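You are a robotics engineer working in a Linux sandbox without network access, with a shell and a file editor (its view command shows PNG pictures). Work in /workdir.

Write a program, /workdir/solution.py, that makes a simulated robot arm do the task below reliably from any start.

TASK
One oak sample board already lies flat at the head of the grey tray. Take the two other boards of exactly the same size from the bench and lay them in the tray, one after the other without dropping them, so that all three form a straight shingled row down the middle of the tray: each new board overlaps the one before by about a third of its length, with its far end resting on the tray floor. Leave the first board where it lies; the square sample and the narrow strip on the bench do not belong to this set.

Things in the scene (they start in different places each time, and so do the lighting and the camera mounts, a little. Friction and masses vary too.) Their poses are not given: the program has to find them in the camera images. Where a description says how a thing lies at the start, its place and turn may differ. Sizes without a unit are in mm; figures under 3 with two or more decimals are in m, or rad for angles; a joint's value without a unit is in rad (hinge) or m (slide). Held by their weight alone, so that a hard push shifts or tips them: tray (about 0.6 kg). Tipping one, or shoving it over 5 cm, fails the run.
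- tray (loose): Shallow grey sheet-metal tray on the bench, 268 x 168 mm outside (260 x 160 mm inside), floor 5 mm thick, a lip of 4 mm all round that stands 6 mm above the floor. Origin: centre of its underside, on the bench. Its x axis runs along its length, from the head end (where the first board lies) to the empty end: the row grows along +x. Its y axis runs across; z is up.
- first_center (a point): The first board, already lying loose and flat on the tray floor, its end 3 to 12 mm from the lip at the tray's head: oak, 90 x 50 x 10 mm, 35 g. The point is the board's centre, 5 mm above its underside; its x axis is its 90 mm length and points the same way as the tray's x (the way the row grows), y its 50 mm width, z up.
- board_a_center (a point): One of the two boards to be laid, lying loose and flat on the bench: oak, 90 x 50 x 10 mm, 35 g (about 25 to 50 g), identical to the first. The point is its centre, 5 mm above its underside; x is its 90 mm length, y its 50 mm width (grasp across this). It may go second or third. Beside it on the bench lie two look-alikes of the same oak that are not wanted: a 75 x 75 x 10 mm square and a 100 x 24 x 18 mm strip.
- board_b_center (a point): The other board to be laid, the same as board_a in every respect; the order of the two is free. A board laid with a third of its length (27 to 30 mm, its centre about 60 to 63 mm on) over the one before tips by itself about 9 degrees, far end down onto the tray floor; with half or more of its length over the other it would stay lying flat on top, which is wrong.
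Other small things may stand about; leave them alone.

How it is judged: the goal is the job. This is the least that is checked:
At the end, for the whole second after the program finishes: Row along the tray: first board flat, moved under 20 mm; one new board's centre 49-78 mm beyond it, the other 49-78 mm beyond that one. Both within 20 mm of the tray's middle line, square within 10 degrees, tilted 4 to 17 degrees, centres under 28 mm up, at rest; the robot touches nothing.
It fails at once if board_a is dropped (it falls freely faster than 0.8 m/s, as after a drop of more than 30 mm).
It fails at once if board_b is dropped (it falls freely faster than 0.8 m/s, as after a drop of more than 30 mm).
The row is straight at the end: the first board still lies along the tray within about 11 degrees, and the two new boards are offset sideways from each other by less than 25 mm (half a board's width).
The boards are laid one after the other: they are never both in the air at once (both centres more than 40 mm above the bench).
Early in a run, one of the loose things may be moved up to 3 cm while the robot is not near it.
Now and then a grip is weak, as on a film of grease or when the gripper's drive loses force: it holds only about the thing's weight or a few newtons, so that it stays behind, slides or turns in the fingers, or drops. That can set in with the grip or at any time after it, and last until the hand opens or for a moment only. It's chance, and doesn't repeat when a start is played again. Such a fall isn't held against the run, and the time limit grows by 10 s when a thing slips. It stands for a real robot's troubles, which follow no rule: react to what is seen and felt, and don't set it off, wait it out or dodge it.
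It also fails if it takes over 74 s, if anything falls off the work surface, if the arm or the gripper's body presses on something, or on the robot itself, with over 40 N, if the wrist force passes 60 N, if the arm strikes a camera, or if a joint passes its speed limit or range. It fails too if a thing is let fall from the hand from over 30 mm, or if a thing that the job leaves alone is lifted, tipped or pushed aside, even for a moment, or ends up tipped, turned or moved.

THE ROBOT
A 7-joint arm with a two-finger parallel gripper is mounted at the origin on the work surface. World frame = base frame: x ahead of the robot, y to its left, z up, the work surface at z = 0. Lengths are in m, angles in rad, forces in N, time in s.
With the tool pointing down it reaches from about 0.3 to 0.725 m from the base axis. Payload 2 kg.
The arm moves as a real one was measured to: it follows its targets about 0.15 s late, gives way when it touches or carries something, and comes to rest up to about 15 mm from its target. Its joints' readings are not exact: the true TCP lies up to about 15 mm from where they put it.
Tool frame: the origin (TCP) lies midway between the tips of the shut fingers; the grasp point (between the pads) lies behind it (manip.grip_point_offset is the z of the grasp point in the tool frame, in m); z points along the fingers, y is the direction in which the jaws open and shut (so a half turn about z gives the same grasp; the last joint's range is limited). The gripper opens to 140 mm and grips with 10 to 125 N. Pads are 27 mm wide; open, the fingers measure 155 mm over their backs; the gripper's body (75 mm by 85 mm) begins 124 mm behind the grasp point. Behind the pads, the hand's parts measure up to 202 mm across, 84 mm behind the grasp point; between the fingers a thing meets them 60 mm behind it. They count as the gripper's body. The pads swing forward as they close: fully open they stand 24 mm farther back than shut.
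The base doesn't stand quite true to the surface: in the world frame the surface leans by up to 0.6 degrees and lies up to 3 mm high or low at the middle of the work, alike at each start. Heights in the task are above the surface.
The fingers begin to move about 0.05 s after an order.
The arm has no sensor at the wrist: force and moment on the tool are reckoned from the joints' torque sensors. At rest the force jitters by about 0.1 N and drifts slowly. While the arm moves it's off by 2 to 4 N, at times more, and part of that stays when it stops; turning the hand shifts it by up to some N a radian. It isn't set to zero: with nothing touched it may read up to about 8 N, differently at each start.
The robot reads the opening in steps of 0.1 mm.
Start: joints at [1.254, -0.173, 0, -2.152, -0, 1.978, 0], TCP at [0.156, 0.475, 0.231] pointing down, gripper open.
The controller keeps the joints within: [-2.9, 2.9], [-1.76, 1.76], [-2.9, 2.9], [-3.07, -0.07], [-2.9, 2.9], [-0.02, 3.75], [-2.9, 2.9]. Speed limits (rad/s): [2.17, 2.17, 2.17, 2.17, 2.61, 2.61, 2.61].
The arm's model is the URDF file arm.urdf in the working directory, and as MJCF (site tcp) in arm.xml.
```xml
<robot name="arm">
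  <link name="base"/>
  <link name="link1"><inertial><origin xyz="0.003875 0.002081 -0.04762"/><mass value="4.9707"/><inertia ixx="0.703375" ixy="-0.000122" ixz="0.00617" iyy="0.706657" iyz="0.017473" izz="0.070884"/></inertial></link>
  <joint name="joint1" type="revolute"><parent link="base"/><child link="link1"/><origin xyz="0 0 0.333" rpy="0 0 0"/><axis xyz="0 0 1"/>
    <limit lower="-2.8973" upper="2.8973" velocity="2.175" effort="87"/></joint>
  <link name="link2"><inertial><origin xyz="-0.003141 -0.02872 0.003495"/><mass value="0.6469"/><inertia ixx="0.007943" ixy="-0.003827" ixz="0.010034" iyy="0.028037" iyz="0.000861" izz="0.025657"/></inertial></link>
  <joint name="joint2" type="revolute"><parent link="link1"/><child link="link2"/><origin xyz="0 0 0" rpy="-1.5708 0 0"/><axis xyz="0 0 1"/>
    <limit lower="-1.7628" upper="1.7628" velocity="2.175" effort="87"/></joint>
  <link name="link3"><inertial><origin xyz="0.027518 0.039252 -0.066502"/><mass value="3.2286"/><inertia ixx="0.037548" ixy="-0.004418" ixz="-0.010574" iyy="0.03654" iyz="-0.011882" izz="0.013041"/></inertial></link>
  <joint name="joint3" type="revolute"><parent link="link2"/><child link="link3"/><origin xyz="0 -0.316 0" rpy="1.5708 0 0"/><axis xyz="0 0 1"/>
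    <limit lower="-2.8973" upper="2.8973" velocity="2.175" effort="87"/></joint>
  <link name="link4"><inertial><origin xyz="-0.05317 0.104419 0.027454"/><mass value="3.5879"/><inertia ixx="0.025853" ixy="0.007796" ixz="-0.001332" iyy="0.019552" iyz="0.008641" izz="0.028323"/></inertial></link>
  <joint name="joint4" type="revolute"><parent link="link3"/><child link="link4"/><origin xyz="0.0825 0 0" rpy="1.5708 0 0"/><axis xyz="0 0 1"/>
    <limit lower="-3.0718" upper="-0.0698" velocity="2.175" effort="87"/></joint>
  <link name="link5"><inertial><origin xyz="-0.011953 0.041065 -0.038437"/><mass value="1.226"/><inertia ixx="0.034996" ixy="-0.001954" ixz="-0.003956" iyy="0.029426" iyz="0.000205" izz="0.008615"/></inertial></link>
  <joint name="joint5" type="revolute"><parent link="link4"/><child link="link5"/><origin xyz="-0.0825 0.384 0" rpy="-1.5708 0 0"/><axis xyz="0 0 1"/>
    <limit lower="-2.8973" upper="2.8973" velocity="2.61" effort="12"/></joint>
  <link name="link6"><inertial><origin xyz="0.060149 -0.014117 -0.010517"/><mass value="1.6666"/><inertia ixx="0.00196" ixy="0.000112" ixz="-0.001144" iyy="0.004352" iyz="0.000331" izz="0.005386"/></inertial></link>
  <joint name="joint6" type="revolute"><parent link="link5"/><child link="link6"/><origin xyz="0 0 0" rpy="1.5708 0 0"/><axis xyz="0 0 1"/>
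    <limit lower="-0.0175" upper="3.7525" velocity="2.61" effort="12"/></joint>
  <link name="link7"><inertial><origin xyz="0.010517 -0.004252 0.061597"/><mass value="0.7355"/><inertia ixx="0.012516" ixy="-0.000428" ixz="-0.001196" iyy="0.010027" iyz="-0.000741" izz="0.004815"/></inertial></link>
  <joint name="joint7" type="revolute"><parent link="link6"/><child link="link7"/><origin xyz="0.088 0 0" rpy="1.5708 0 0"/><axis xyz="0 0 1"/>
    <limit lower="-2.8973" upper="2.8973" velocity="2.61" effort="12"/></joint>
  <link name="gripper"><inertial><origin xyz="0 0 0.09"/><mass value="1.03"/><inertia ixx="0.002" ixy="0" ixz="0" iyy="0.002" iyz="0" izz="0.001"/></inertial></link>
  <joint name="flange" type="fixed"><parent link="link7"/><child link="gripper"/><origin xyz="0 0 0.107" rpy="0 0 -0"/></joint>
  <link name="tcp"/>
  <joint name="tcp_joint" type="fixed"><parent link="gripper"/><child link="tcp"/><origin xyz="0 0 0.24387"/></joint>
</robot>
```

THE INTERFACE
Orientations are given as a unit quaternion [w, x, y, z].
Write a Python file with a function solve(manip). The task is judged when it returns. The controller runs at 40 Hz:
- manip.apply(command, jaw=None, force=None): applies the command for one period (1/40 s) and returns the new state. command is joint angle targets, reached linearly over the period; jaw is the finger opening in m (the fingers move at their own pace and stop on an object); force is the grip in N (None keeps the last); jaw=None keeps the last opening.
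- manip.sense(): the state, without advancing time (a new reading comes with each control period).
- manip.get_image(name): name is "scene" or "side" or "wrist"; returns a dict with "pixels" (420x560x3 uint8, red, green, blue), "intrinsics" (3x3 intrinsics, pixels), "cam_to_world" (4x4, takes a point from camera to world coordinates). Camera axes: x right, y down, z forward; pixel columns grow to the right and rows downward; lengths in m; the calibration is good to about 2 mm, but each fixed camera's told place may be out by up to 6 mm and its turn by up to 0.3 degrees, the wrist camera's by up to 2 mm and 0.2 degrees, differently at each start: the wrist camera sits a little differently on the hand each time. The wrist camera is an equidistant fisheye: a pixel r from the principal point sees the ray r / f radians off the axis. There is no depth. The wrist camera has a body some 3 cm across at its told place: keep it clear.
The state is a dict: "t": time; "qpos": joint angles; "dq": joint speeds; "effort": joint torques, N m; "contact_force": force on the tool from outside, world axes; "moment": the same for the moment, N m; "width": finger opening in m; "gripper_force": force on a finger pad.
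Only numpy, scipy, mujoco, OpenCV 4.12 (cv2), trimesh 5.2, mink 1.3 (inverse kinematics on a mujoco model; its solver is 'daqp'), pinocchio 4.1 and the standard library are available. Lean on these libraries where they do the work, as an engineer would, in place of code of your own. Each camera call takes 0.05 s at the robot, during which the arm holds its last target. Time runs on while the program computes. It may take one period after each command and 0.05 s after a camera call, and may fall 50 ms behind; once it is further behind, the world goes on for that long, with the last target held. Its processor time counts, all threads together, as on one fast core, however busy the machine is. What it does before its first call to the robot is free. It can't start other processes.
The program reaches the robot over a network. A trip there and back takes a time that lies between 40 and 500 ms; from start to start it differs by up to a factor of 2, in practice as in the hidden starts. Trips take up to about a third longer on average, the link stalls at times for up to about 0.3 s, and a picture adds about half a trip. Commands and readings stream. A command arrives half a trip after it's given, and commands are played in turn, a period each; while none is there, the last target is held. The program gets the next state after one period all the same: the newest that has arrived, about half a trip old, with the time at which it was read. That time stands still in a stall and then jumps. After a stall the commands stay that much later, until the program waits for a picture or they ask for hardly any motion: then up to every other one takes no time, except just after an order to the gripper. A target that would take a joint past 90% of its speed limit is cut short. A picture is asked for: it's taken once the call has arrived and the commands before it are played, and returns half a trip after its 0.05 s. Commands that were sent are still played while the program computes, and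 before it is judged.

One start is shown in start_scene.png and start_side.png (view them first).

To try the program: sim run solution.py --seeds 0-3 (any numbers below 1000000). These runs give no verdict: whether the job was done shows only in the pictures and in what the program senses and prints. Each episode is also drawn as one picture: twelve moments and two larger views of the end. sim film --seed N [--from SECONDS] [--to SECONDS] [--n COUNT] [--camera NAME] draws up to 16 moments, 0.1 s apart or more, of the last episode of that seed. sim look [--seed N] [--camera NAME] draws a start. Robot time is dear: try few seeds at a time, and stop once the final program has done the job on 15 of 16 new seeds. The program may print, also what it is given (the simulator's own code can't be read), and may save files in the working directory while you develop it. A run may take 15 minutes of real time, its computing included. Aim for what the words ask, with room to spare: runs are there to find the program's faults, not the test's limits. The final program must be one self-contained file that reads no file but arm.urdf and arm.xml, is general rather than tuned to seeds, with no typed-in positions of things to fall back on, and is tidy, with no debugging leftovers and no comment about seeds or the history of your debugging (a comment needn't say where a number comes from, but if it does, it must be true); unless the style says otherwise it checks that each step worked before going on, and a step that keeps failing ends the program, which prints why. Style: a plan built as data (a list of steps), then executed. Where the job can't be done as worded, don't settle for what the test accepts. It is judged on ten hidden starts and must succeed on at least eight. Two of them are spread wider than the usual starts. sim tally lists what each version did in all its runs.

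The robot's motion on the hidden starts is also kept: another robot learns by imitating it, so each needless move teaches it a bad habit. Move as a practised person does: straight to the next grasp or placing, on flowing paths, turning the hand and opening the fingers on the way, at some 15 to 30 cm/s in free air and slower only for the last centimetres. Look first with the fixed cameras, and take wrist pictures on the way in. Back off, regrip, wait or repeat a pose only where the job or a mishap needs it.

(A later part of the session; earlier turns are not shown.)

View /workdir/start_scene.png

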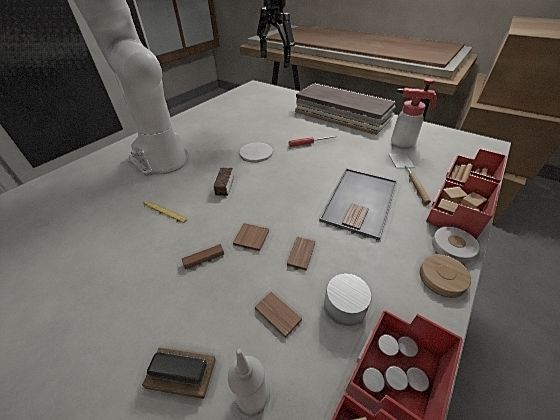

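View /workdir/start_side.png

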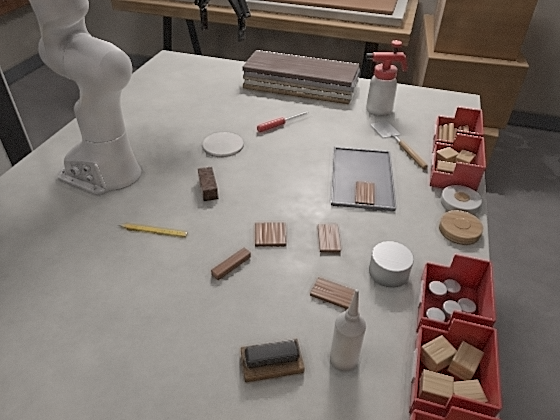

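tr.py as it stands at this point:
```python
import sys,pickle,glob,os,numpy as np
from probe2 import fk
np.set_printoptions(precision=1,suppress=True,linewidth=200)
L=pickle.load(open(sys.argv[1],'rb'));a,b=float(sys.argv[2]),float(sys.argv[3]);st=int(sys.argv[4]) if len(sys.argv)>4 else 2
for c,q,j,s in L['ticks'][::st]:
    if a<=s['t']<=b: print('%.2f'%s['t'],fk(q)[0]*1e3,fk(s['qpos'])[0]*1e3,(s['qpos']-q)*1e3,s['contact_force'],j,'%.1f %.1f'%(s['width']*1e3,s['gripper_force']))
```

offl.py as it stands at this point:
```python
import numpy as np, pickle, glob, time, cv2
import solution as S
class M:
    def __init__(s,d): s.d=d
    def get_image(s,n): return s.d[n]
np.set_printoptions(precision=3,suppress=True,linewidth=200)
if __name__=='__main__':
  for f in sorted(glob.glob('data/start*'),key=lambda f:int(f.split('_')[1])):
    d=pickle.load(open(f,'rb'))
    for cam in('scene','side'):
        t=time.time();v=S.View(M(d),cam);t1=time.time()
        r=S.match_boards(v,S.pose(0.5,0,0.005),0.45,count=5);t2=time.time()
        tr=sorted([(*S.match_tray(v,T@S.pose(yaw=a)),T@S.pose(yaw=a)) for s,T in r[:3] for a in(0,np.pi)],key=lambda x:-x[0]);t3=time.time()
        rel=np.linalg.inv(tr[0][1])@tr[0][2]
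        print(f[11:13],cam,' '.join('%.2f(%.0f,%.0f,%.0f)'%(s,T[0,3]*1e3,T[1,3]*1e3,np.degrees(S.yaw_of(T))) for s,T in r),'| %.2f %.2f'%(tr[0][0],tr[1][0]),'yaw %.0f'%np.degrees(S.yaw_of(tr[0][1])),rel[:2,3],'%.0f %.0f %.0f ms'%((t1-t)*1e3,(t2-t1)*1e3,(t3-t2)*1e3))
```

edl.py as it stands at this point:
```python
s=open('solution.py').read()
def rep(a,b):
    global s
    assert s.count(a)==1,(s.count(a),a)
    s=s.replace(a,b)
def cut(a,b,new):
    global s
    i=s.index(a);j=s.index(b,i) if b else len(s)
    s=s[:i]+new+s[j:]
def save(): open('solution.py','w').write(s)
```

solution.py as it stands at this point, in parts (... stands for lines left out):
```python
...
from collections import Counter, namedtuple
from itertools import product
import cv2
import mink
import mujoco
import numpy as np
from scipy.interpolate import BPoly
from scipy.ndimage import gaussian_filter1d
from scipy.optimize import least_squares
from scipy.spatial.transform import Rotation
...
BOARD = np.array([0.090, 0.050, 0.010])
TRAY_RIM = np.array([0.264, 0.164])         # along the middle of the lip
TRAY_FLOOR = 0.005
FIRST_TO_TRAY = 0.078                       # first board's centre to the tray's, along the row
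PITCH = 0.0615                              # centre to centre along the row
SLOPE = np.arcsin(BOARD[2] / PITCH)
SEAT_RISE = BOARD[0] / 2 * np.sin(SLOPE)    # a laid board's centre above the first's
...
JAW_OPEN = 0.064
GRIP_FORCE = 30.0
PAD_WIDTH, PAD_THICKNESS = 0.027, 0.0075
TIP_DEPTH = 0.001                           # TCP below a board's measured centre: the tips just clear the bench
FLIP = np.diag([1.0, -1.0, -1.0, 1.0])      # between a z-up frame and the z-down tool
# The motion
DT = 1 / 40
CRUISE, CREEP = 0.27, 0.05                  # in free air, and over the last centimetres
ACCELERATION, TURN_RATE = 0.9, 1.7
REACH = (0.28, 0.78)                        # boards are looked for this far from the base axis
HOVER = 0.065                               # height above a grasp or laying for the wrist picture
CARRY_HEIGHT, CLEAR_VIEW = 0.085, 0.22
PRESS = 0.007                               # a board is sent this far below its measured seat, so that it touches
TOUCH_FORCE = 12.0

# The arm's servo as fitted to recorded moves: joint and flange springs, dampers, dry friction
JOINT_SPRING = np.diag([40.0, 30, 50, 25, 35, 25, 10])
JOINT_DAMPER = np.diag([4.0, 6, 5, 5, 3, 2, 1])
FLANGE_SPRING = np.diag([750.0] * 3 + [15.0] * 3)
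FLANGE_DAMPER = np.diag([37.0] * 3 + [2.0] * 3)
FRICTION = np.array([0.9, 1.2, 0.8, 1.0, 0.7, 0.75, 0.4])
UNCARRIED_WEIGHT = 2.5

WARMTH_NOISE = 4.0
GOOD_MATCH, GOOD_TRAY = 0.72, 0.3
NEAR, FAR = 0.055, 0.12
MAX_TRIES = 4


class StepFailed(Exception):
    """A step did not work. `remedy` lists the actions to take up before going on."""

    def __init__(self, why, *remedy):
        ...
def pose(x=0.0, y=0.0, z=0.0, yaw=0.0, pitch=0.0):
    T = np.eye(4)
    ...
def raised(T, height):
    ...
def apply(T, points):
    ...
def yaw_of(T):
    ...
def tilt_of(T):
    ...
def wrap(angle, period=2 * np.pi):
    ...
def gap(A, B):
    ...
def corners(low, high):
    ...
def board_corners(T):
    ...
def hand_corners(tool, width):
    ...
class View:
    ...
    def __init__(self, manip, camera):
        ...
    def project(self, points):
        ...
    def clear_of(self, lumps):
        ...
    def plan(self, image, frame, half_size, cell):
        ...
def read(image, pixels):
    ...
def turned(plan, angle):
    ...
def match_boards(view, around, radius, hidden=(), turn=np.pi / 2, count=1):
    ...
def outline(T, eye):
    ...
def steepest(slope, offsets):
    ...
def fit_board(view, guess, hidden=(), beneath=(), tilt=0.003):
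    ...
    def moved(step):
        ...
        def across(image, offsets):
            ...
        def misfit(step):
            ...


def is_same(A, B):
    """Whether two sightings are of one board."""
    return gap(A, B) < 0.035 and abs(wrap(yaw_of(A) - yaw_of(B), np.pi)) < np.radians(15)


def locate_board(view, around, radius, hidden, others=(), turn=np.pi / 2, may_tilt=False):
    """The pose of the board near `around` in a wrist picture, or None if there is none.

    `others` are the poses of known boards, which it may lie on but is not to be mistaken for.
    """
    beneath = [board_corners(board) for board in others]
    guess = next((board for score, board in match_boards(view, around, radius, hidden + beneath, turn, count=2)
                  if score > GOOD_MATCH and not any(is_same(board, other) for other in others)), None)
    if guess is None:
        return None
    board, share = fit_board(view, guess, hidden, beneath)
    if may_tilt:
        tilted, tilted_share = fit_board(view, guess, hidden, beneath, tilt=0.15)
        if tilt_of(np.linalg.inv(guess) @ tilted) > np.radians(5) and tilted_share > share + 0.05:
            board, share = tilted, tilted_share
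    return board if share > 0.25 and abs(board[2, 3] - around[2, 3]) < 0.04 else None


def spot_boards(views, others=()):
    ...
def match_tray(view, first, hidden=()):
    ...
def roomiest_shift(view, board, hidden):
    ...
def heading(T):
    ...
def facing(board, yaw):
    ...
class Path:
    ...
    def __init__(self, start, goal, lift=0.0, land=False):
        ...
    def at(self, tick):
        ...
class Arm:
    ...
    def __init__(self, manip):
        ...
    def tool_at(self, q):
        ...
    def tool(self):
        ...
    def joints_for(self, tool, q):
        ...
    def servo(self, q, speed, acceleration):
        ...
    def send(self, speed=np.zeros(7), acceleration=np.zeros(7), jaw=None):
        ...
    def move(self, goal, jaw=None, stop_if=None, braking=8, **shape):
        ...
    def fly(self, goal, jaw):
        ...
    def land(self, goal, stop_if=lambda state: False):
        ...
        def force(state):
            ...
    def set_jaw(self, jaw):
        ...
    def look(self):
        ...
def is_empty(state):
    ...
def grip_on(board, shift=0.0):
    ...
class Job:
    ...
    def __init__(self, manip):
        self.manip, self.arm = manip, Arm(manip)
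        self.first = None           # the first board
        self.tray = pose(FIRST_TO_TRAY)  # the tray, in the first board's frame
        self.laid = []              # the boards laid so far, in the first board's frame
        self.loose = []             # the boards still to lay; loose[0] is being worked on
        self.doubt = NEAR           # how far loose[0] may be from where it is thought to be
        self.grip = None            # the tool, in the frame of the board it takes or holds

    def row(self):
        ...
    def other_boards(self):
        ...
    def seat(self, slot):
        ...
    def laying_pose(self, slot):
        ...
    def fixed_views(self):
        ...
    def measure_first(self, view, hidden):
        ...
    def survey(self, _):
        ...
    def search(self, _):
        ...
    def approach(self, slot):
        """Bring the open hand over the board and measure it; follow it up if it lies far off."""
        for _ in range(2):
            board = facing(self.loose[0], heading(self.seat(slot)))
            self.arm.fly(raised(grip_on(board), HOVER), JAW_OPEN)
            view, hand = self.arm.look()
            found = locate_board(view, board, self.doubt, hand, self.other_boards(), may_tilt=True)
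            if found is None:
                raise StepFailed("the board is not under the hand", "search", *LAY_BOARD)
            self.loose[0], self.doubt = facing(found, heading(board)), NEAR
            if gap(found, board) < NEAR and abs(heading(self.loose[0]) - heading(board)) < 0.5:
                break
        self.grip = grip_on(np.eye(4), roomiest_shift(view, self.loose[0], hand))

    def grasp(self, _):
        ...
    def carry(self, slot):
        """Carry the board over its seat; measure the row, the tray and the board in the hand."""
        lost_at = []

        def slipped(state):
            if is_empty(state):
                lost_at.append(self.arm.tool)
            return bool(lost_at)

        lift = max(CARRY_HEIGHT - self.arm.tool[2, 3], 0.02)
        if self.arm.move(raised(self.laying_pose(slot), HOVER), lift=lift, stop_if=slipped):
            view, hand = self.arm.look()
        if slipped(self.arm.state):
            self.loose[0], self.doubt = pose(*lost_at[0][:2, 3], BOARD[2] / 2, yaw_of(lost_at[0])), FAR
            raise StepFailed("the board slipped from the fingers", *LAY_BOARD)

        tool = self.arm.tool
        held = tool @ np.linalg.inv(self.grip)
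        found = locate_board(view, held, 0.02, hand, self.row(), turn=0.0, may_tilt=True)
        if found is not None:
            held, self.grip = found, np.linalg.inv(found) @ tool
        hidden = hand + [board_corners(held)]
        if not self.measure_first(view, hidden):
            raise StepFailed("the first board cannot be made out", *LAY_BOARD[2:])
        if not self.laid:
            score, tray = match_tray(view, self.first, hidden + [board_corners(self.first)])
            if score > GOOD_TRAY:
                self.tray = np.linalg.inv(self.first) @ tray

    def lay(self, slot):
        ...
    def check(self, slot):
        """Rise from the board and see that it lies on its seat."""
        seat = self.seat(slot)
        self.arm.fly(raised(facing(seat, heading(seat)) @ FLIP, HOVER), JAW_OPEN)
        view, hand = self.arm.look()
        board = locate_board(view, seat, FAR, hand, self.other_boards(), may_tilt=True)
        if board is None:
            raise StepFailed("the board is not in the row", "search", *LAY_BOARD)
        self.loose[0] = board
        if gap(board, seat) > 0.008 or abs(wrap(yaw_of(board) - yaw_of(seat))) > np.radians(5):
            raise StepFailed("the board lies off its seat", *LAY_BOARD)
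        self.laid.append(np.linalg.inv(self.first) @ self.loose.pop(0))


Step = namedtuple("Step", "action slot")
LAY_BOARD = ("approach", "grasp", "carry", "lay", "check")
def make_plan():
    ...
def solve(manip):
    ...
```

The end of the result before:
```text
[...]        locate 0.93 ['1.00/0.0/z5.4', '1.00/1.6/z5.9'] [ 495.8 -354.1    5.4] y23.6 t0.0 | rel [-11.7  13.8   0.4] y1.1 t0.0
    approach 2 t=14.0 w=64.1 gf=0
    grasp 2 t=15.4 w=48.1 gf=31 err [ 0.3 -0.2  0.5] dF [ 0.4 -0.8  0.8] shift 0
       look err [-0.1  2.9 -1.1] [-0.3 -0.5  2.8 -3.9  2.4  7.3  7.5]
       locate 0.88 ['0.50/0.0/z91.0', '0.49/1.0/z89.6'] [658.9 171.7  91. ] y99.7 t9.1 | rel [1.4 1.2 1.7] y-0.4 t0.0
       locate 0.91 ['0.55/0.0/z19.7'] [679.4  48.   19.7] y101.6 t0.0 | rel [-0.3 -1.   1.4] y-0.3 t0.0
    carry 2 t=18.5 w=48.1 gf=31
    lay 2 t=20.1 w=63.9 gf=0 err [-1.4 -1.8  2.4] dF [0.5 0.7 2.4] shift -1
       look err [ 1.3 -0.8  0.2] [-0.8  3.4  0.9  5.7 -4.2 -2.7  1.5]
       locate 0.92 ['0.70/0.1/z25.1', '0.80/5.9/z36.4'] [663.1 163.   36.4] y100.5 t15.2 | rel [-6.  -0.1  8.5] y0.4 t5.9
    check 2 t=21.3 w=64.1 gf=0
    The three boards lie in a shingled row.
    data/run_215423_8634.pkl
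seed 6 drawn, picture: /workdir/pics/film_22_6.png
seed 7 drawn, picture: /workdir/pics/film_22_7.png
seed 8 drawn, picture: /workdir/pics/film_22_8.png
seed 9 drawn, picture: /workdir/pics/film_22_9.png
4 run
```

```bash
cd /workdir; python tr.py data/run_215438_8630.pkl 5.6 6.6 2;echo; python tr.py data/run_215438_8630.pkl 8.8 9.6 2; echo; python tr.py data/run_215421_8631.pkl 8.1 10 2; sim film --seed 6 --from 5 --to 13 --n 12 --camera wrist
```

```text
5.62 [697.2 -38.9   8.6] [695.2 -39.    9.7] [-0.4 -1.8 -0.   1.5  0.8 -9.6 -7. ] [0.6 3.  1. ] 0.0 64.1 0.0
5.67 [697.2 -38.9   8.6] [695.2 -39.    9. ] [-0.4 -0.8 -0.   1.4  0.7 -8.5 -7.1] [0.6 3.  0.5] 0.0 64.1 0.0
5.72 [697.2 -38.9   8.6] [695.2 -39.    8.9] [-0.4 -0.6  0.   1.4  0.7 -8.3 -7.1] [0.4 3.5 0.9] 0.0 64.1 0.0
5.76 [697.2 -38.9   8.6] [695.2 -39.    8.9] [-0.4 -0.5  0.   1.4  0.7 -8.2 -7.1] [0.  3.8 1. ] 0.0 63.1 0.0
5.82 [697.2 -38.9   8.6] [695.4 -39.    8.9] [-0.5 -0.5 -0.   1.3  0.7 -7.6 -7. ] [-1.   3.3  5.5] 0.0 50.0 2.3
5.87 [697.2 -38.9   8.6] [696.2 -39.    9.6] [-0.5 -1.3  0.   1.6  0.7 -6.5 -7. ] [ 1.3  3.6 -0.1] 0.0 48.1 30.7
5.92 [697.2 -38.9   8.6] [696.1 -39.1   9.3] [-0.5 -1.  -0.   1.4  0.8 -6.2 -7. ] [-0.6  2.9  0.2] None 48.1 30.7
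5.96 [697.2 -38.9   8.7] [696.  -39.    9.2] [-0.5 -0.8  0.   1.3  0.8 -6.1 -7. ] [-0.6  3.4  2. ] None 48.1 30.9
6.02 [697.2 -38.9   9.1] [696.  -39.    9.2] [-0.5 -0.1 -0.   1.2  0.8 -5.2 -7. ] [-0.9  3.6  0.8] None 48.1 30.8
6.07 [697.2 -38.9  10.7] [696.  -39.    9.2] [-0.5  2.3 -0.   0.8  0.7 -2.5 -7. ] [-0.7  4.2  0.3] None 48.1 30.8
6.12 [697.2 -38.9  14.1] [695.9 -39.1   9.1] [-0.5  7.5  0.  -0.2  0.8  3.4 -7. ] [-1.4  4.2 -0. ] None 49.6 5.1
6.17 [697.2 -38.9  19.7] [695.9 -39.    9. ] [-0.6 15.9  0.  -1.5  0.7 13.1 -7.1] [-0.7  4.1  0.3] None 49.9 1.2
6.22 [696.9 -38.7  27.5] [695.9 -39.    9.1] [-0.8 27.8  0.  -2.9  0.7 26.5 -7.3] [-0.5  4.4 -0.5] None 49.9 1.0
6.27 [696.1 -38.2  37. ] [696.2 -39.   10. ] [-1.5 42.2  0.  -2.7  0.8 41.8 -8. ] [-1.7  3.5 -0.5] None 49.9 0.9
6.32 [694.4 -37.1  46.8] [696.7 -39.1  12.6] [ -3.2  57.   -0.    2.1   1.6  53.  -10.4] [-1.4  4.4 -1.3] None 49.9 0.5
6.37 [691.5 -35.2  55.3] [697.1 -39.1  17.7] [ -6.6  70.6   0.   15.2   4.3  54.3 -15.9] [-3.5  3.  -3. ] None 47.9 0.0
6.42 [687.1 -32.4  62.1] [697.4 -39.1  25.3] [-12.1  82.8   0.1  37.    9.2  45.3 -25.3] [-2.9  1.   0. ] None 30.9 0.0
6.47 [682.2 -29.2  66.6] [697.1 -38.8  34.7] [-18.   89.5   0.   60.9  14.4  28.6 -35.4] [-2.4  1.4 -1. ] None 10.6 0.0
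6.52 [678.  -26.5  69.3] [695.8 -37.5  44.7] [-21.4  88.7   0.   78.9  18.5   9.4 -42. ] [-3.5  1.8  0.7] None 0.4 0.0
6.56 [675.4 -24.8  70.7] [694.  -35.5  52.4] [-21.8  82.1   0.1  84.8  20.5  -2.8 -43.6] [0.2 2.5 0.8] None 0.0 0.0

8.82 [695.8 -39.2   8.1] [694.1 -39.    8.4] [-0.1 -0.4 -0.   1.5  0.9 -7.5 -3.7] [-2.8  4.8  5.9] 0.0 50.0 2.2
8.87 [695.8 -39.2   8.1] [694.8 -39.1   9.1] [-0.1 -1.1 -0.   1.8  0.9 -6.5 -3.6] [-1.6  2.2  2. ] 0.0 48.1 30.8
8.91 [695.8 -39.2   8.1] [694.7 -39.1   8.9] [-0.2 -0.9 -0.   1.6  0.8 -6.3 -3.7] [-2.2  2.3  0.2] None 48.1 30.8
8.97 [695.8 -39.2   8.2] [694.6 -39.    8.7] [-0.1 -0.5 -0.   1.4  0.8 -6.1 -3.7] [-1.9  3.7  3.4] None 48.1 31.1
9.00 [695.8 -39.2   8.7] [694.6 -39.1   8.7] [-0.1  0.1 -0.   1.3  0.8 -5.3 -3.7] [-1.9  4.1  2.7] None 48.1 31.0
9.07 [695.8 -39.2  10.2] [694.6 -39.1   8.7] [-0.1  2.5 -0.   1.   0.8 -2.5 -3.7] [-1.4  4.2  1.1] None 48.1 30.9
9.11 [695.8 -39.2  13.6] [694.5 -39.    8.6] [-0.2  7.7 -0.   0.   0.8  3.4 -3.6] [-1.2  3.5 -0.8] None 49.6 6.0
9.15 [695.7 -39.1  19.2] [694.5 -39.    8.5] [-0.2 16.2 -0.  -1.3  0.8 13.2 -3.7] [-1.7  3.3 -0.4] None 49.8 2.7
9.22 [695.4 -39.   27. ] [694.5 -39.    8.6] [-0.4 28.1 -0.  -2.7  0.8 26.6 -3.9] [-1.7  2.8 -1.2] None 49.9 2.0
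9.26 [694.7 -38.5  36.5] [694.8 -39.1   9.2] [-1.1 42.9 -0.  -2.6  0.9 42.1 -4.6] [-0.7  2.3 -1. ] None 49.9 1.8
9.32 [693.  -37.4  46.4] [695.3 -39.1  12.1] [-2.8 57.4 -0.   2.1  1.6 53.6 -7. ] [-3.   2.8 -2.3] None 49.9 1.5
9.37 [690.1 -35.5  55. ] [695.8 -39.1  17.1] [ -6.2  71.   -0.   14.8   4.3  55.2 -12.5] [-1.9  2.  -2.2] None 48.1 0.0
9.42 [685.8 -32.7  61.9] [696.1 -39.1  24.7] [-11.7  83.    0.   36.2   9.2  46.5 -22. ] [-1.   1.9 -0.4] None 29.2 0.0
9.47 [681.  -29.5  66.4] [695.8 -38.7  34.2] [-17.4  89.5   0.   59.6  14.4  29.9 -32.4] [-1.9  2.1 -0.3] None 8.9 0.0
9.50 [676.9 -26.8  69.2] [695.  -38.   40.9] [-21.6  94.4   0.   78.2  18.5  16.  -40.6] [-1.9  1.7  0.4] None 0.9 0.0
9.56 [674.3 -25.2  70.6] [692.7 -35.5  52. ] [-21.2  81.8   0.   83.3  20.5  -1.6 -42.2] [-0.   0.9  1.9] None 0.0 0.0

8.22 [537.6 205.3  80.8] [537.6 205.2  80.8] [-1.   0.1  0.9  0.1 -0.3 -0.1  0.2] [ 1.  -2.6  2.7] None 48.2 31.0
8.30 [537.6 205.2  80.6] [537.7 205.2  80.8] [-0.8 -0.1  0.8  0.3 -0.2 -0.4  0.2] [ 0.9 -2.2  2.4] None 48.2 31.0
8.33 [537.8 204.7  79.9] [537.7 205.2  80.8] [ 0.1 -1.1  0.8  0.8  0.2 -1.9  0.1] [ 1.  -2.4  2.8] None 48.2 31.0
8.39 [538.2 203.6  77.9] [537.7 205.2  80.8] [ 2.2 -4.4  0.8  2.1  1.3 -6.1 -0.8] [ 1.  -2.4  2.7] None 48.2 31.0
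8.45 [538.7 202.2  73.7] [537.7 205.2  80.8] [  5.3 -11.1   0.4   4.3   3.3 -14.1  -3.5] [ 0.6 -1.6  2.8] None 48.2 31.0
8.50 [539.2 200.8  67.3] [537.8 204.9  80.8] [  9.1 -21.9  -1.3   7.1   6.4 -26.4  -9.1] [ 0.5 -1.2  2.6] None 48.2 31.0
8.54 [539.6 199.8  58.8] [537.9 204.4  80.5] [ 11.1 -36.2  -2.    9.9  10.5 -41.9 -17.7] [ 0.5 -0.8  4.4] None 48.2 31.0
8.60 [539.8 199.3  49.5] [537.8 202.9  79.1] [ 11.9 -50.4  -3.5  12.1  14.3 -58.1 -27.9] [ 0.8 -0.8  4.4] None 48.2 31.0
8.63 [539.8 199.   41.2] [537.9 201.8  77.2] [ 11.3 -62.8  -3.9  12.9  17.5 -70.8 -36.7] [2.  0.2 4.1] None 48.2 31.0
8.70 [539.9 198.9  34.7] [538.2 199.6  70.6] [  8.2 -63.9  -4.1  10.8  17.5 -71.  -38.8] [ 2.1 -0.4  4.6] None 48.2 31.0
8.74 [539.9 198.9  30.3] [538.5 198.5  64.5] [  6.6 -61.7  -4.1   9.4  16.8 -68.6 -37.2] [-1.2  1.1  2.9] None 48.2 31.0
8.79 [539.9 198.9  27.1] [538.7 197.7  56. ] [  5.2 -52.2  -4.    7.8  14.3 -59.5 -30.3] [ 1.9 -1.9  2.9] None 48.2 31.0
8.84 [539.9 198.9  24.5] [539.  197.3  47.3] [  4.5 -41.1  -4.1   6.6  11.1 -49.1 -21.6] [0.2 0.6 1.2] None 48.2 31.0
8.89 [539.9 198.9  22. ] [539.1 197.1  39.8] [  4.2 -31.9  -4.    5.9   8.4 -40.7 -14. ] [2.4 2.3 0.5] None 48.2 31.0
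8.94 [539.9 198.9  19.6] [539.1 196.9  34.2] [  4.1 -26.2  -4.1   5.1   6.5 -35.3  -9.1] [ 1.6 -0.6  2.2] None 48.2 31.0
9.00 [539.9 198.9  17.2] [538.9 196.9  29.7] [  4.1 -22.7  -4.1   4.    5.3 -31.2  -6.8] [ 2.9 -1.8  1.1] None 48.2 31.0
9.05 [539.9 198.9  15.4] [538.9 196.8  26.9] [  4.  -21.1  -4.1   3.3   4.8 -29.   -6.2] [ 1.8 -0.8  0.8] None 48.2 31.0
9.09 [539.9 198.9  14.5] [538.9 196.8  24.8] [  3.9 -19.   -4.1   2.7   4.2 -26.4  -5.7] [ 2.5 -0.2  3.3] None 48.2 31.0
9.13 [539.9 198.9  14.3] [538.8 196.8  22.6] [  3.7 -15.7  -4.1   2.1   3.4 -22.6  -4.8] [ 3.1 -1.2  1.8] None 48.2 31.0
9.20 [539.9 198.9  14.3] [539.2 196.8  19.9] [  3.4 -10.5  -4.1   1.6   1.6 -16.3  -2.8] [-3.2 -0.5 17.7] None 48.2 32.4
9.24 [539.9 198.9  14.3] [539.9 197.   20.2] [  3.4 -10.7  -4.1   1.6  -0.1 -14.5  -1.2] [ 0.3 -0.6  7.2] None 48.2 31.4
9.29 [539.9 198.9  14.3] [540.2 197.   20.2] [  3.2 -10.7  -4.1   1.6  -0.5 -13.7  -0.6] [-0.8  1.   6.1] None 48.2 31.3
9.34 [539.9 198.9  14.3] [540.2 197.   20.2] [  3.2 -10.7  -4.1   1.6  -0.6 -13.6  -0.5] [-1.1  1.2  6.3] None 48.2 31.4
9.39 [539.9 198.9  14.3] [540.2 197.   20.2] [  3.3 -10.7  -4.1   1.6  -0.6 -13.6  -0.4] [-0.6  1.4  6.7] None 48.2 31.4
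9.45 [539.9 198.9  14.3] [540.2 197.   20.2] [  3.3 -10.7  -4.1   1.5  -0.6 -13.6  -0.4] [-1.2  1.7  7.1] 0.064 48.2 31.4
9.49 [539.9 198.9  14.3] [540.2 197.   20.2] [  3.2 -10.7  -4.1   1.5  -0.6 -13.5  -0.4] [-1.3  1.9  7.1] 0.064 48.2 31.4
9.54 [539.9 198.9  14.3] [540.2 197.   20.2] [  3.3 -10.7  -4.1   1.5  -0.6 -13.5  -0.4] [-1.2  1.6  6.9] 0.064 48.2 31.4
9.60 [539.9 198.9  14.3] [540.2 197.   20.2] [  3.3 -10.7  -4.1   1.5  -0.6 -13.5  -0.4] [-1.   1.7  6.7] 0.064 48.2 31.4
9.63 [539.9 198.9  14.3] [540.2 197.   20.2] [  3.3 -10.7  -4.1   1.5  -0.6 -13.5  -0.4] [-1.2  1.7  7. ] 0.064 48.2 31.4
9.70 [539.9 198.9  14.3] [539.6 196.7  19.1] [  3.1  -9.3  -4.1   0.4  -0.6 -12.3  -0.4] [ 0.5 -1.1  3.8] 0.064 61.8 0.0
9.74 [539.9 198.9  14.3] [539.  196.5  17.7] [  3.   -7.4  -4.1  -0.7  -0.6 -10.6  -0.4] [2.3 0.1 1.5] 0.064 63.9 0.0
9.80 [539.9 198.9  14.3] [538.5 196.4  15.8] [ 2.9 -4.3 -4.1 -1.4 -0.7 -8.1 -0.3] [ 1.4 -1.7  4.7] 0.064 64.1 0.0
9.84 [539.9 198.9  14.3] [538.4 196.4  14.7] [ 2.8 -2.3 -4.1 -1.4 -0.8 -6.5 -0.2] [ 1.3 -0.   3.2] 0.064 64.1 0.0
9.89 [539.9 198.9  14.5] [538.4 196.4  14. ] [ 2.7 -0.5 -4.1 -1.5 -1.  -4.6  0. ] [1.4 0.6 2.1] 0.064 64.1 0.0
9.95 [539.9 198.9  15.4] [538.5 196.5  13.7] [ 2.6  1.8 -4.1 -1.7 -1.4 -1.9  0.5] [1.7 0.7 2.4] 0.064 64.1 0.0
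9.99 [539.9 198.9  17.8] [538.6 196.6  13.7] [ 2.3  6.2 -4.1 -2.3 -2.6  3.2  1.9] [1.1 0.2 2.5] 0.064 64.1 0.0
picture: /workdir/pics/part_0_6.png
```

```bash
cd /workdir; cat > id2.py <<'E'
from offl import *
class Fk:
    def sense(s): return {'qpos':np.array([1.254,-.173,0,-2.152,0,1.978,0])}
A=S.Arm(Fk());rows=[[] for _ in range(7)]
for f in sorted(glob.glob('data/run*')):
    L=pickle.load(open(f,'rb'));T=L['ticks'];Q=np.array([t[3]['qpos'] for t in T])
    pr=[]
    for i in range(1,len(T)):
        if T[i][2]==S.JAW_OPEN and T[i-1][2] is None and 0.045<T[i][3]['width']<0.052:
            pr.append((A.tool_at(Q[i+5])[2,3]-A.tool_at(T[i][1])[2,3])*1e3)
    print(f,np.round(pr,1))
    for k,n,im,st in L['ims']:
        if n!='wrist':continue
        K=A.servo(st['qpos'],np.zeros(7),np.zeros(7))[0];tau=K@(T[k-1][0]-st['qpos'])
        J=np.zeros((6,7));S.mujoco.mj_jacBody(A.model,A.kinematics.data,J[:3],J[3:],A.model.body('gripper').id)
        dq=st['qpos']-Q[k-3]
        for j in range(7):
            if abs(dq[j])>.001: rows[j].append((np.sign(dq[j]),J[2,j],tau[j]))
for j,r in enumerate(rows):
    r=np.array(r);p,m=r[r[:,0]>0,2],r[r[:,0]<0,2]
    print(j+1,'+ %d %.2f±%.2f'%(len(p),p.mean(),p.std()),'- %d %.2f±%.2f'%(len(m),m.mean(),m.std()),'f %.2f b %.2f Jz %.2f'%((p.mean()-m.mean())/2,(p.mean()+m.mean())/2,r[:,1].mean()))
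E
python id2.py
```

```text
data/run_214994_3946.pkl [0.7 0.5]
data/run_215094_4904.pkl [12.2  0.8]
data/run_215095_4900.pkl [0.7 1.3]
data/run_215095_4901.pkl [1.5 1.3]
data/run_215095_4903.pkl [0.4 0.4]
data/run_215419_8635.pkl [7.9 7.1]
data/run_215421_8631.pkl [5.9 4.2]
data/run_215423_8634.pkl [6.7 5.2]
data/run_215438_8630.pkl [6.5 7.4]
1 + 24 0.69±0.13 - 20 -0.51±0.22 f 0.60 b 0.09 Jz 0.00
2 + 36 -0.57±0.28 - 19 -3.10±0.26 f 1.26 b -1.84 Jz -0.62
3 + 1 0.45±0.00 - 0 nan±nan f nan b nan Jz 0.00
4 + 52 2.09±0.18 - 1 0.30±0.00 f 0.90 b 1.19 Jz 0.44
5 + 17 0.69±0.04 - 7 -0.92±0.02 f 0.81 b -0.11 Jz -0.00
6 + 5 1.02±0.14 - 45 -0.81±0.08 f 0.92 b 0.11 Jz 0.08
7 + 16 0.56±0.02 - 34 -0.41±0.01 f 0.48 b 0.07 Jz -0.00
/workdir/id2.py:21: RuntimeWarning: Mean of empty slice.
  print(j+1,'+ %d %.2f±%.2f'%(len(p),p.mean(),p.std()),'- %d %.2f±%.2f'%(len(m),m.mean(),m.std()),'f %.2f b %.2f Jz %.2f'%((p.mean()-m.mean())/2,(p.mean()+m.mean())/2,r[:,1].mean()))
numpy/_core/_methods.py:144: RuntimeWarning: invalid value encountered in scalar divide
  ret = ret.dtype.type(ret / rcount)
numpy/_core/_methods.py:222: RuntimeWarning: Degrees of freedom <= 0 for slice
  ret = _var(a, axis=axis, dtype=dtype, out=out, ddof=ddof,
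numpy/_core/_methods.py:180: RuntimeWarning: invalid value encountered in divide
  arrmean = um.true_divide(arrmean, div, out=arrmean,
numpy/_core/_methods.py:214: RuntimeWarning: invalid value encountered in scalar divide
  ret = ret.dtype.type(ret / rcount)
```

```bash
cd /workdir; cat > ed.py <<'E'
from edl import *
rep("[0.9, 1.2, 0.8, 1.0, 0.7, 0.75, 0.4]","[0.6, 1.25, 0.7, 0.9, 0.8, 0.9, 0.48]")
rep("UNCARRIED_WEIGHT = 2.5","UNCARRIED_WEIGHT = 2.8")
rep("PRESS = 0.007 ","PRESS = 0.0035")
rep("MAX_TRIES = 4","MAX_TRIES = 6")
rep("turn=np.pi / 2, may_tilt=False):","turn=np.pi / 2, tilt_from=None):")
rep('''is not to be mistaken for.
''','''is not to be mistaken for.
    It is taken to lie in the plane of `around`, unless it is seen to lean by over `tilt_from`.
''')
rep("    if may_tilt:\n","    if tilt_from:\n")
rep("> np.radians(5) and tilted_share > share + 0.05:","> tilt_from and tilted_share > share:")
rep("turn=0.0, may_tilt=True)","turn=0.0, tilt_from=np.radians(10))")
rep("seat, FAR, hand, self.other_boards(), may_tilt=True)","seat, FAR, hand, self.other_boards())")
rep('''            board = facing(self.loose[0], heading(self.seat(slot)))
''','''            board = facing(level(self.loose[0]), heading(self.seat(slot)))
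''')
rep('''            found = locate_board(view, board, self.doubt, hand, self.other_boards(), may_tilt=True)
''','''            found = locate_board(view, board, self.doubt, hand, self.other_boards(),
                                 tilt_from=np.radians(5.5) if self.astray else None)
''')
rep("        self.grip = grip_on(np.eye(4), roomiest_shift(view, self.loose[0], hand))","        self.grip = grip_on(pose(z=-0.002 * self.astray), roomiest_shift(view, self.loose[0], hand))")
rep("        self.grip = None ","        self.astray = False         # whether loose[0] has slipped or been mislaid, and so may lean on something\n        self.grip = None ")
rep('''            self.loose[0], self.doubt = pose(*lost_at[0][:2, 3], BOARD[2] / 2, yaw_of(lost_at[0])), FAR
''','''            self.loose[0] = pose(*lost_at[0][:2, 3], self.loose[0][2, 3], yaw_of(lost_at[0]))
            self.doubt, self.astray = FAR, True
''')
rep('''        if board is None:
            raise StepFailed("the board is not in the row"''','''        self.astray = True
        if board is None:
            raise StepFailed("the board is not in the row"''')
rep("self.loose.pop(0))\n","self.loose.pop(0))\n        self.astray = False\n")
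rep("def wrap(",'''def level(T):
    return pose(*T[:3, 3], yaw=yaw_of(T))


def wrap(''')
save()
E
python ed.py
cat > inj.py <<'E'
# fault injection for testing the recoveries (development only)
_solve2=solve
def solve(manip):
    todo=dict(FAULTS)
    oc,ol,osend=Job.carry,Job.lay,Arm.send
    cur={}
    def carry(self,slot):
        f=todo.get(slot)
        if f and f[0]=='drop': cur.update(goal=self.laying_pose(slot),d=f[1],n=0); todo.pop(slot)
        try: oc(self,slot)
        finally: cur.clear()
    def send(self,speed=np.zeros(7),acceleration=np.zeros(7),jaw=None):
        if cur and (cur['n'] or gap(self.tool_at(self.q),cur['goal'])<cur['d']):
            cur['n']+=1; jaw=0.062 if cur['n']<7 else 0.0
        osend(self,speed,acceleration,jaw)
    def lay(self,slot):
        f=todo.get(slot)
        if f and f[0]=='mis': self.grip=pose(*f[1])@self.grip; todo.pop(slot)
        ol(self,slot)
    Job.carry,Job.lay,Arm.send=carry,lay,send
    _solve2(manip)
E
cat > gi.sh <<'E'
(cat solution.py wrap.py; echo "FAULTS=$2"; cat inj.py) > devi.py; sim run devi.py --seeds $1 | grep -v 'look err'
E
bash gi.sh 12 "{1:('mis',(-0.024,0,0.006)),2:('mis',(0.012,0.012,0.0,0.2))}"; bash gi.sh 13 "{1:('drop',0.11),2:('drop',0.05)}"
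```

```text
seed 12: ran (35.12 s, 0.72 s of it while the program computed)
  peaks (forces smoothed over 0.04 s; joint_speed as a share of its limit): {'wrist_N': 7.72, 'joint_speed': 0.51}
  printed:
       tray 0.40 first in tray [-73.9  13.1   0. ] y-2.3 t0.0
    survey 0 t=0.0 w=140.0 gf=0
       locate 0.92 ['0.85/0.1/z7.1'] [555.7   7.9   7.1] y7.7 t0.1 | rel [33.1 -2.3  2.1] y0.2 t0.1
    approach 1 t=4.0 w=64.1 gf=0
    grasp 1 t=5.4 w=48.1 gf=31 err [ 1.  -0.7  0.8] dF [ 0.1 -0.6  2.6] shift 0
       locate 0.75 ['0.50/0.0/z86.8', '0.51/3.6/z82.9'] [565.4 255.1  86.8] y77.3 t9.2 | rel [-2.1 -0.5  4.6] y0.0 t0.0
       locate 0.90 ['0.73/0.0/z20.7'] [567.8 181.4  20.7] y74.4 t0.0 | rel [-11.  -18.1  10.7] y-2.9 t0.0
       tray 0.45 first in tray [-54.  -8.  -0.] y-1.5 t0.0
    carry 1 t=7.4 w=48.1 gf=31
    lay 1 t=8.9 w=63.9 gf=0 err [0.1 0.  0.1] dF [0.6 1.1 0.3] shift -22
       locate 0.91 ['0.70/0.0/z35.3'] [574.  218.3  35.3] y76.4 t9.4 | rel [-25.   -1.    3.2] y0.6 t0.0
    check 1 t=10.0 w=64.1 gf=0
    check (slot 1) failed: the board lies off its seat
       locate 0.91 [] None | rel None
    approach 1 t=10.9 w=64.1 gf=0
    approach (slot 1) failed: the board is not under the hand
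    search 1 t=11.9 w=64.1 gf=0
       locate 0.88 ['0.66/0.0/z27.5', '0.66/2.5/z29.1'] [572.  219.9  27.5] y76.3 t0.0 | rel [-24.2 -24.2  22.5] y1.3 t0.0
    approach 1 t=14.0 w=64.1 gf=0
    grasp 1 t=15.4 w=48.1 gf=30 err [0.5 0.6 0.7] dF [ 0.9 -0.9 -3.2] shift 0
       locate 0.90 ['0.50/0.0/z93.4', '0.51/4.7/z88.5'] [578.6 242.6  93.4] y75.8 t9.3 | rel [-0.  -0.4  0.9] y-0.1 t0.0
       locate 0.94 ['0.56/0.0/z20.3'] [568.  181.1  20.3] y74.5 t0.0 | rel [-0.2 -0.3 -0.4] y0.2 t0.0
       tray 0.45 first in tray [-54.  -8.   0.] y-1.5 t0.0
    carry 1 t=16.5 w=48.1 gf=30
    lay 1 t=17.9 w=63.9 gf=0 err [-0.   0.8  1.1] dF [0.  0.  0.5] shift 0
       locate 0.92 ['0.81/0.0/z26.2'] [580.6 241.3  26.2] y76.5 t9.4 | rel [ 0.2 -1.6 -1.5] y0.4 t0.0
    check 1 t=19.0 w=64.1 gf=0
       locate 0.92 ['0.95/0.0/z7.3'] [ 622.8 -114.4    7.3] y-28.2 t0.0 | rel [12.8 -5.8  2.3] y1.8 t0.0
    approach 2 t=21.1 w=64.1 gf=0
    grasp 2 t=22.5 w=48.1 gf=31 err [ 0.9 -0.8  0.6] dF [ 1.7 -0.4 -0.4] shift 0
       locate 0.88 ['0.44/0.1/z96.5', '0.47/6.9/z90.8'] [588.3 301.2  96.5] y76.2 t9.1 | rel [-3.3 -0.5  4. ] y-0.0 t0.1
       locate 0.93 ['0.56/0.0/z21.0'] [567.4 180.7  21. ] y74.5 t0.0 | rel [-0.5  0.4  0.7] y0.0 t0.0
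    carry 2 t=25.1 w=48.1 gf=31
    lay 2 t=26.7 w=63.9 gf=0 err [-0.5  0.2  1.4] dF [-2.4 -1.2  1.3] shift 15
       locate 0.89 ['0.85/0.0/z27.2'] [581.6 314.8  27.2] y87.7 t9.3 | rel [10.6 10.7  0.6] y11.5 t0.0
    check 2 t=27.8 w=64.1 gf=0
    check (slot 2) failed: the board lies off its seat
       locate 0.91 ['0.89/0.0/z25.8', '0.90/1.9/z26.0'] [579.8 313.1  25.8] y87.2 t0.0 | rel [-1.8  1.7 -1.4] y-0.5 t0.0
    approach 2 t=28.6 w=64.1 gf=0
    grasp 2 t=30.0 w=48.1 gf=30 err [-0.4 -1.   1.2] dF [-1.3 -1.   1.1] shift 0
       locate 0.85 ['0.46/0.0/z79.5', '0.52/7.8/z75.5'] [587.8 308.1  79.5] y74.4 t9.4 | rel [  8.5   2.  -13. ] y-1.4 t0.0
       locate 0.93 ['0.56/0.0/z21.1'] [567.5 180.6  21.1] y74.2 t0.0 | rel [-0.1 -0.1  0.1] y-0.3 t0.0
    carry 2 t=31.2 w=48.1 gf=30
    lay 2 t=32.6 w=63.9 gf=0 err [ 1.  -0.5  0.1] dF [ 0.5 -0.  -1.1] shift -8
       locate 0.92 ['0.75/0.0/z28.2'] [594.1 297.9  28.2] y79.1 t9.4 | rel [-2.7 -4.9 -0.7] y3.3 t0.0
    check 2 t=33.7 w=64.1 gf=0
    The three boards lie in a shingled row.
    data/run_215560_13017.pkl
seed 12 drawn, picture: /workdir/pics/film_23_12.png
1 run
seed 13: ran (17.56 s, 1.59 s of it while the program computed)
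  peaks (forces smoothed over 0.04 s; joint_speed as a share of its limit): {'wrist_N': 6.36, 'joint_speed': 0.32}
  printed:
       tray 0.50 first in tray [-69.9  14.9   0. ] y2.3 t0.0
    survey 0 t=0.0 w=140.0 gf=0
       locate 0.92 ['0.88/0.0/z4.8'] [523.3 -82.9   4.8] y58.8 t0.0 | rel [-2.1 -9.4 -0.2] y-1.2 t0.0
    approach 1 t=4.0 w=64.1 gf=0
    grasp 1 t=5.3 w=48.2 gf=31 err [ 0.8 -0.2  0.7] dF [-1.  -0.1  1.1] shift 0
    carry 1 t=7.1 w=0.0 gf=0
    carry (slot 1) failed: the board slipped from the fingers
       locate 0.78 [] None | rel None
    approach 1 t=8.1 w=64.1 gf=0
    approach (slot 1) failed: the board is not under the hand
    search 1 t=9.2 w=64.1 gf=0
    search (slot 1) failed: the board is nowhere to be seen
    search 1 t=10.5 w=64.1 gf=0
    search (slot 1) failed: the board is nowhere to be seen
    search 1 t=11.8 w=64.1 gf=0
    search (slot 1) failed: the board is nowhere to be seen
    search 1 t=13.1 w=64.1 gf=0
    search (slot 1) failed: the board is nowhere to be seen
    search 1 t=14.3 w=64.1 gf=0
    search (slot 1) failed: the board is nowhere to be seen
    search 1 t=15.6 w=64.1 gf=0
    search (slot 1) failed: the board is nowhere to be seen
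    Giving up.
    data/run_215584_14419.pkl
seed 13 drawn, picture: /workdir/pics/film_24_13.png
1 run
```

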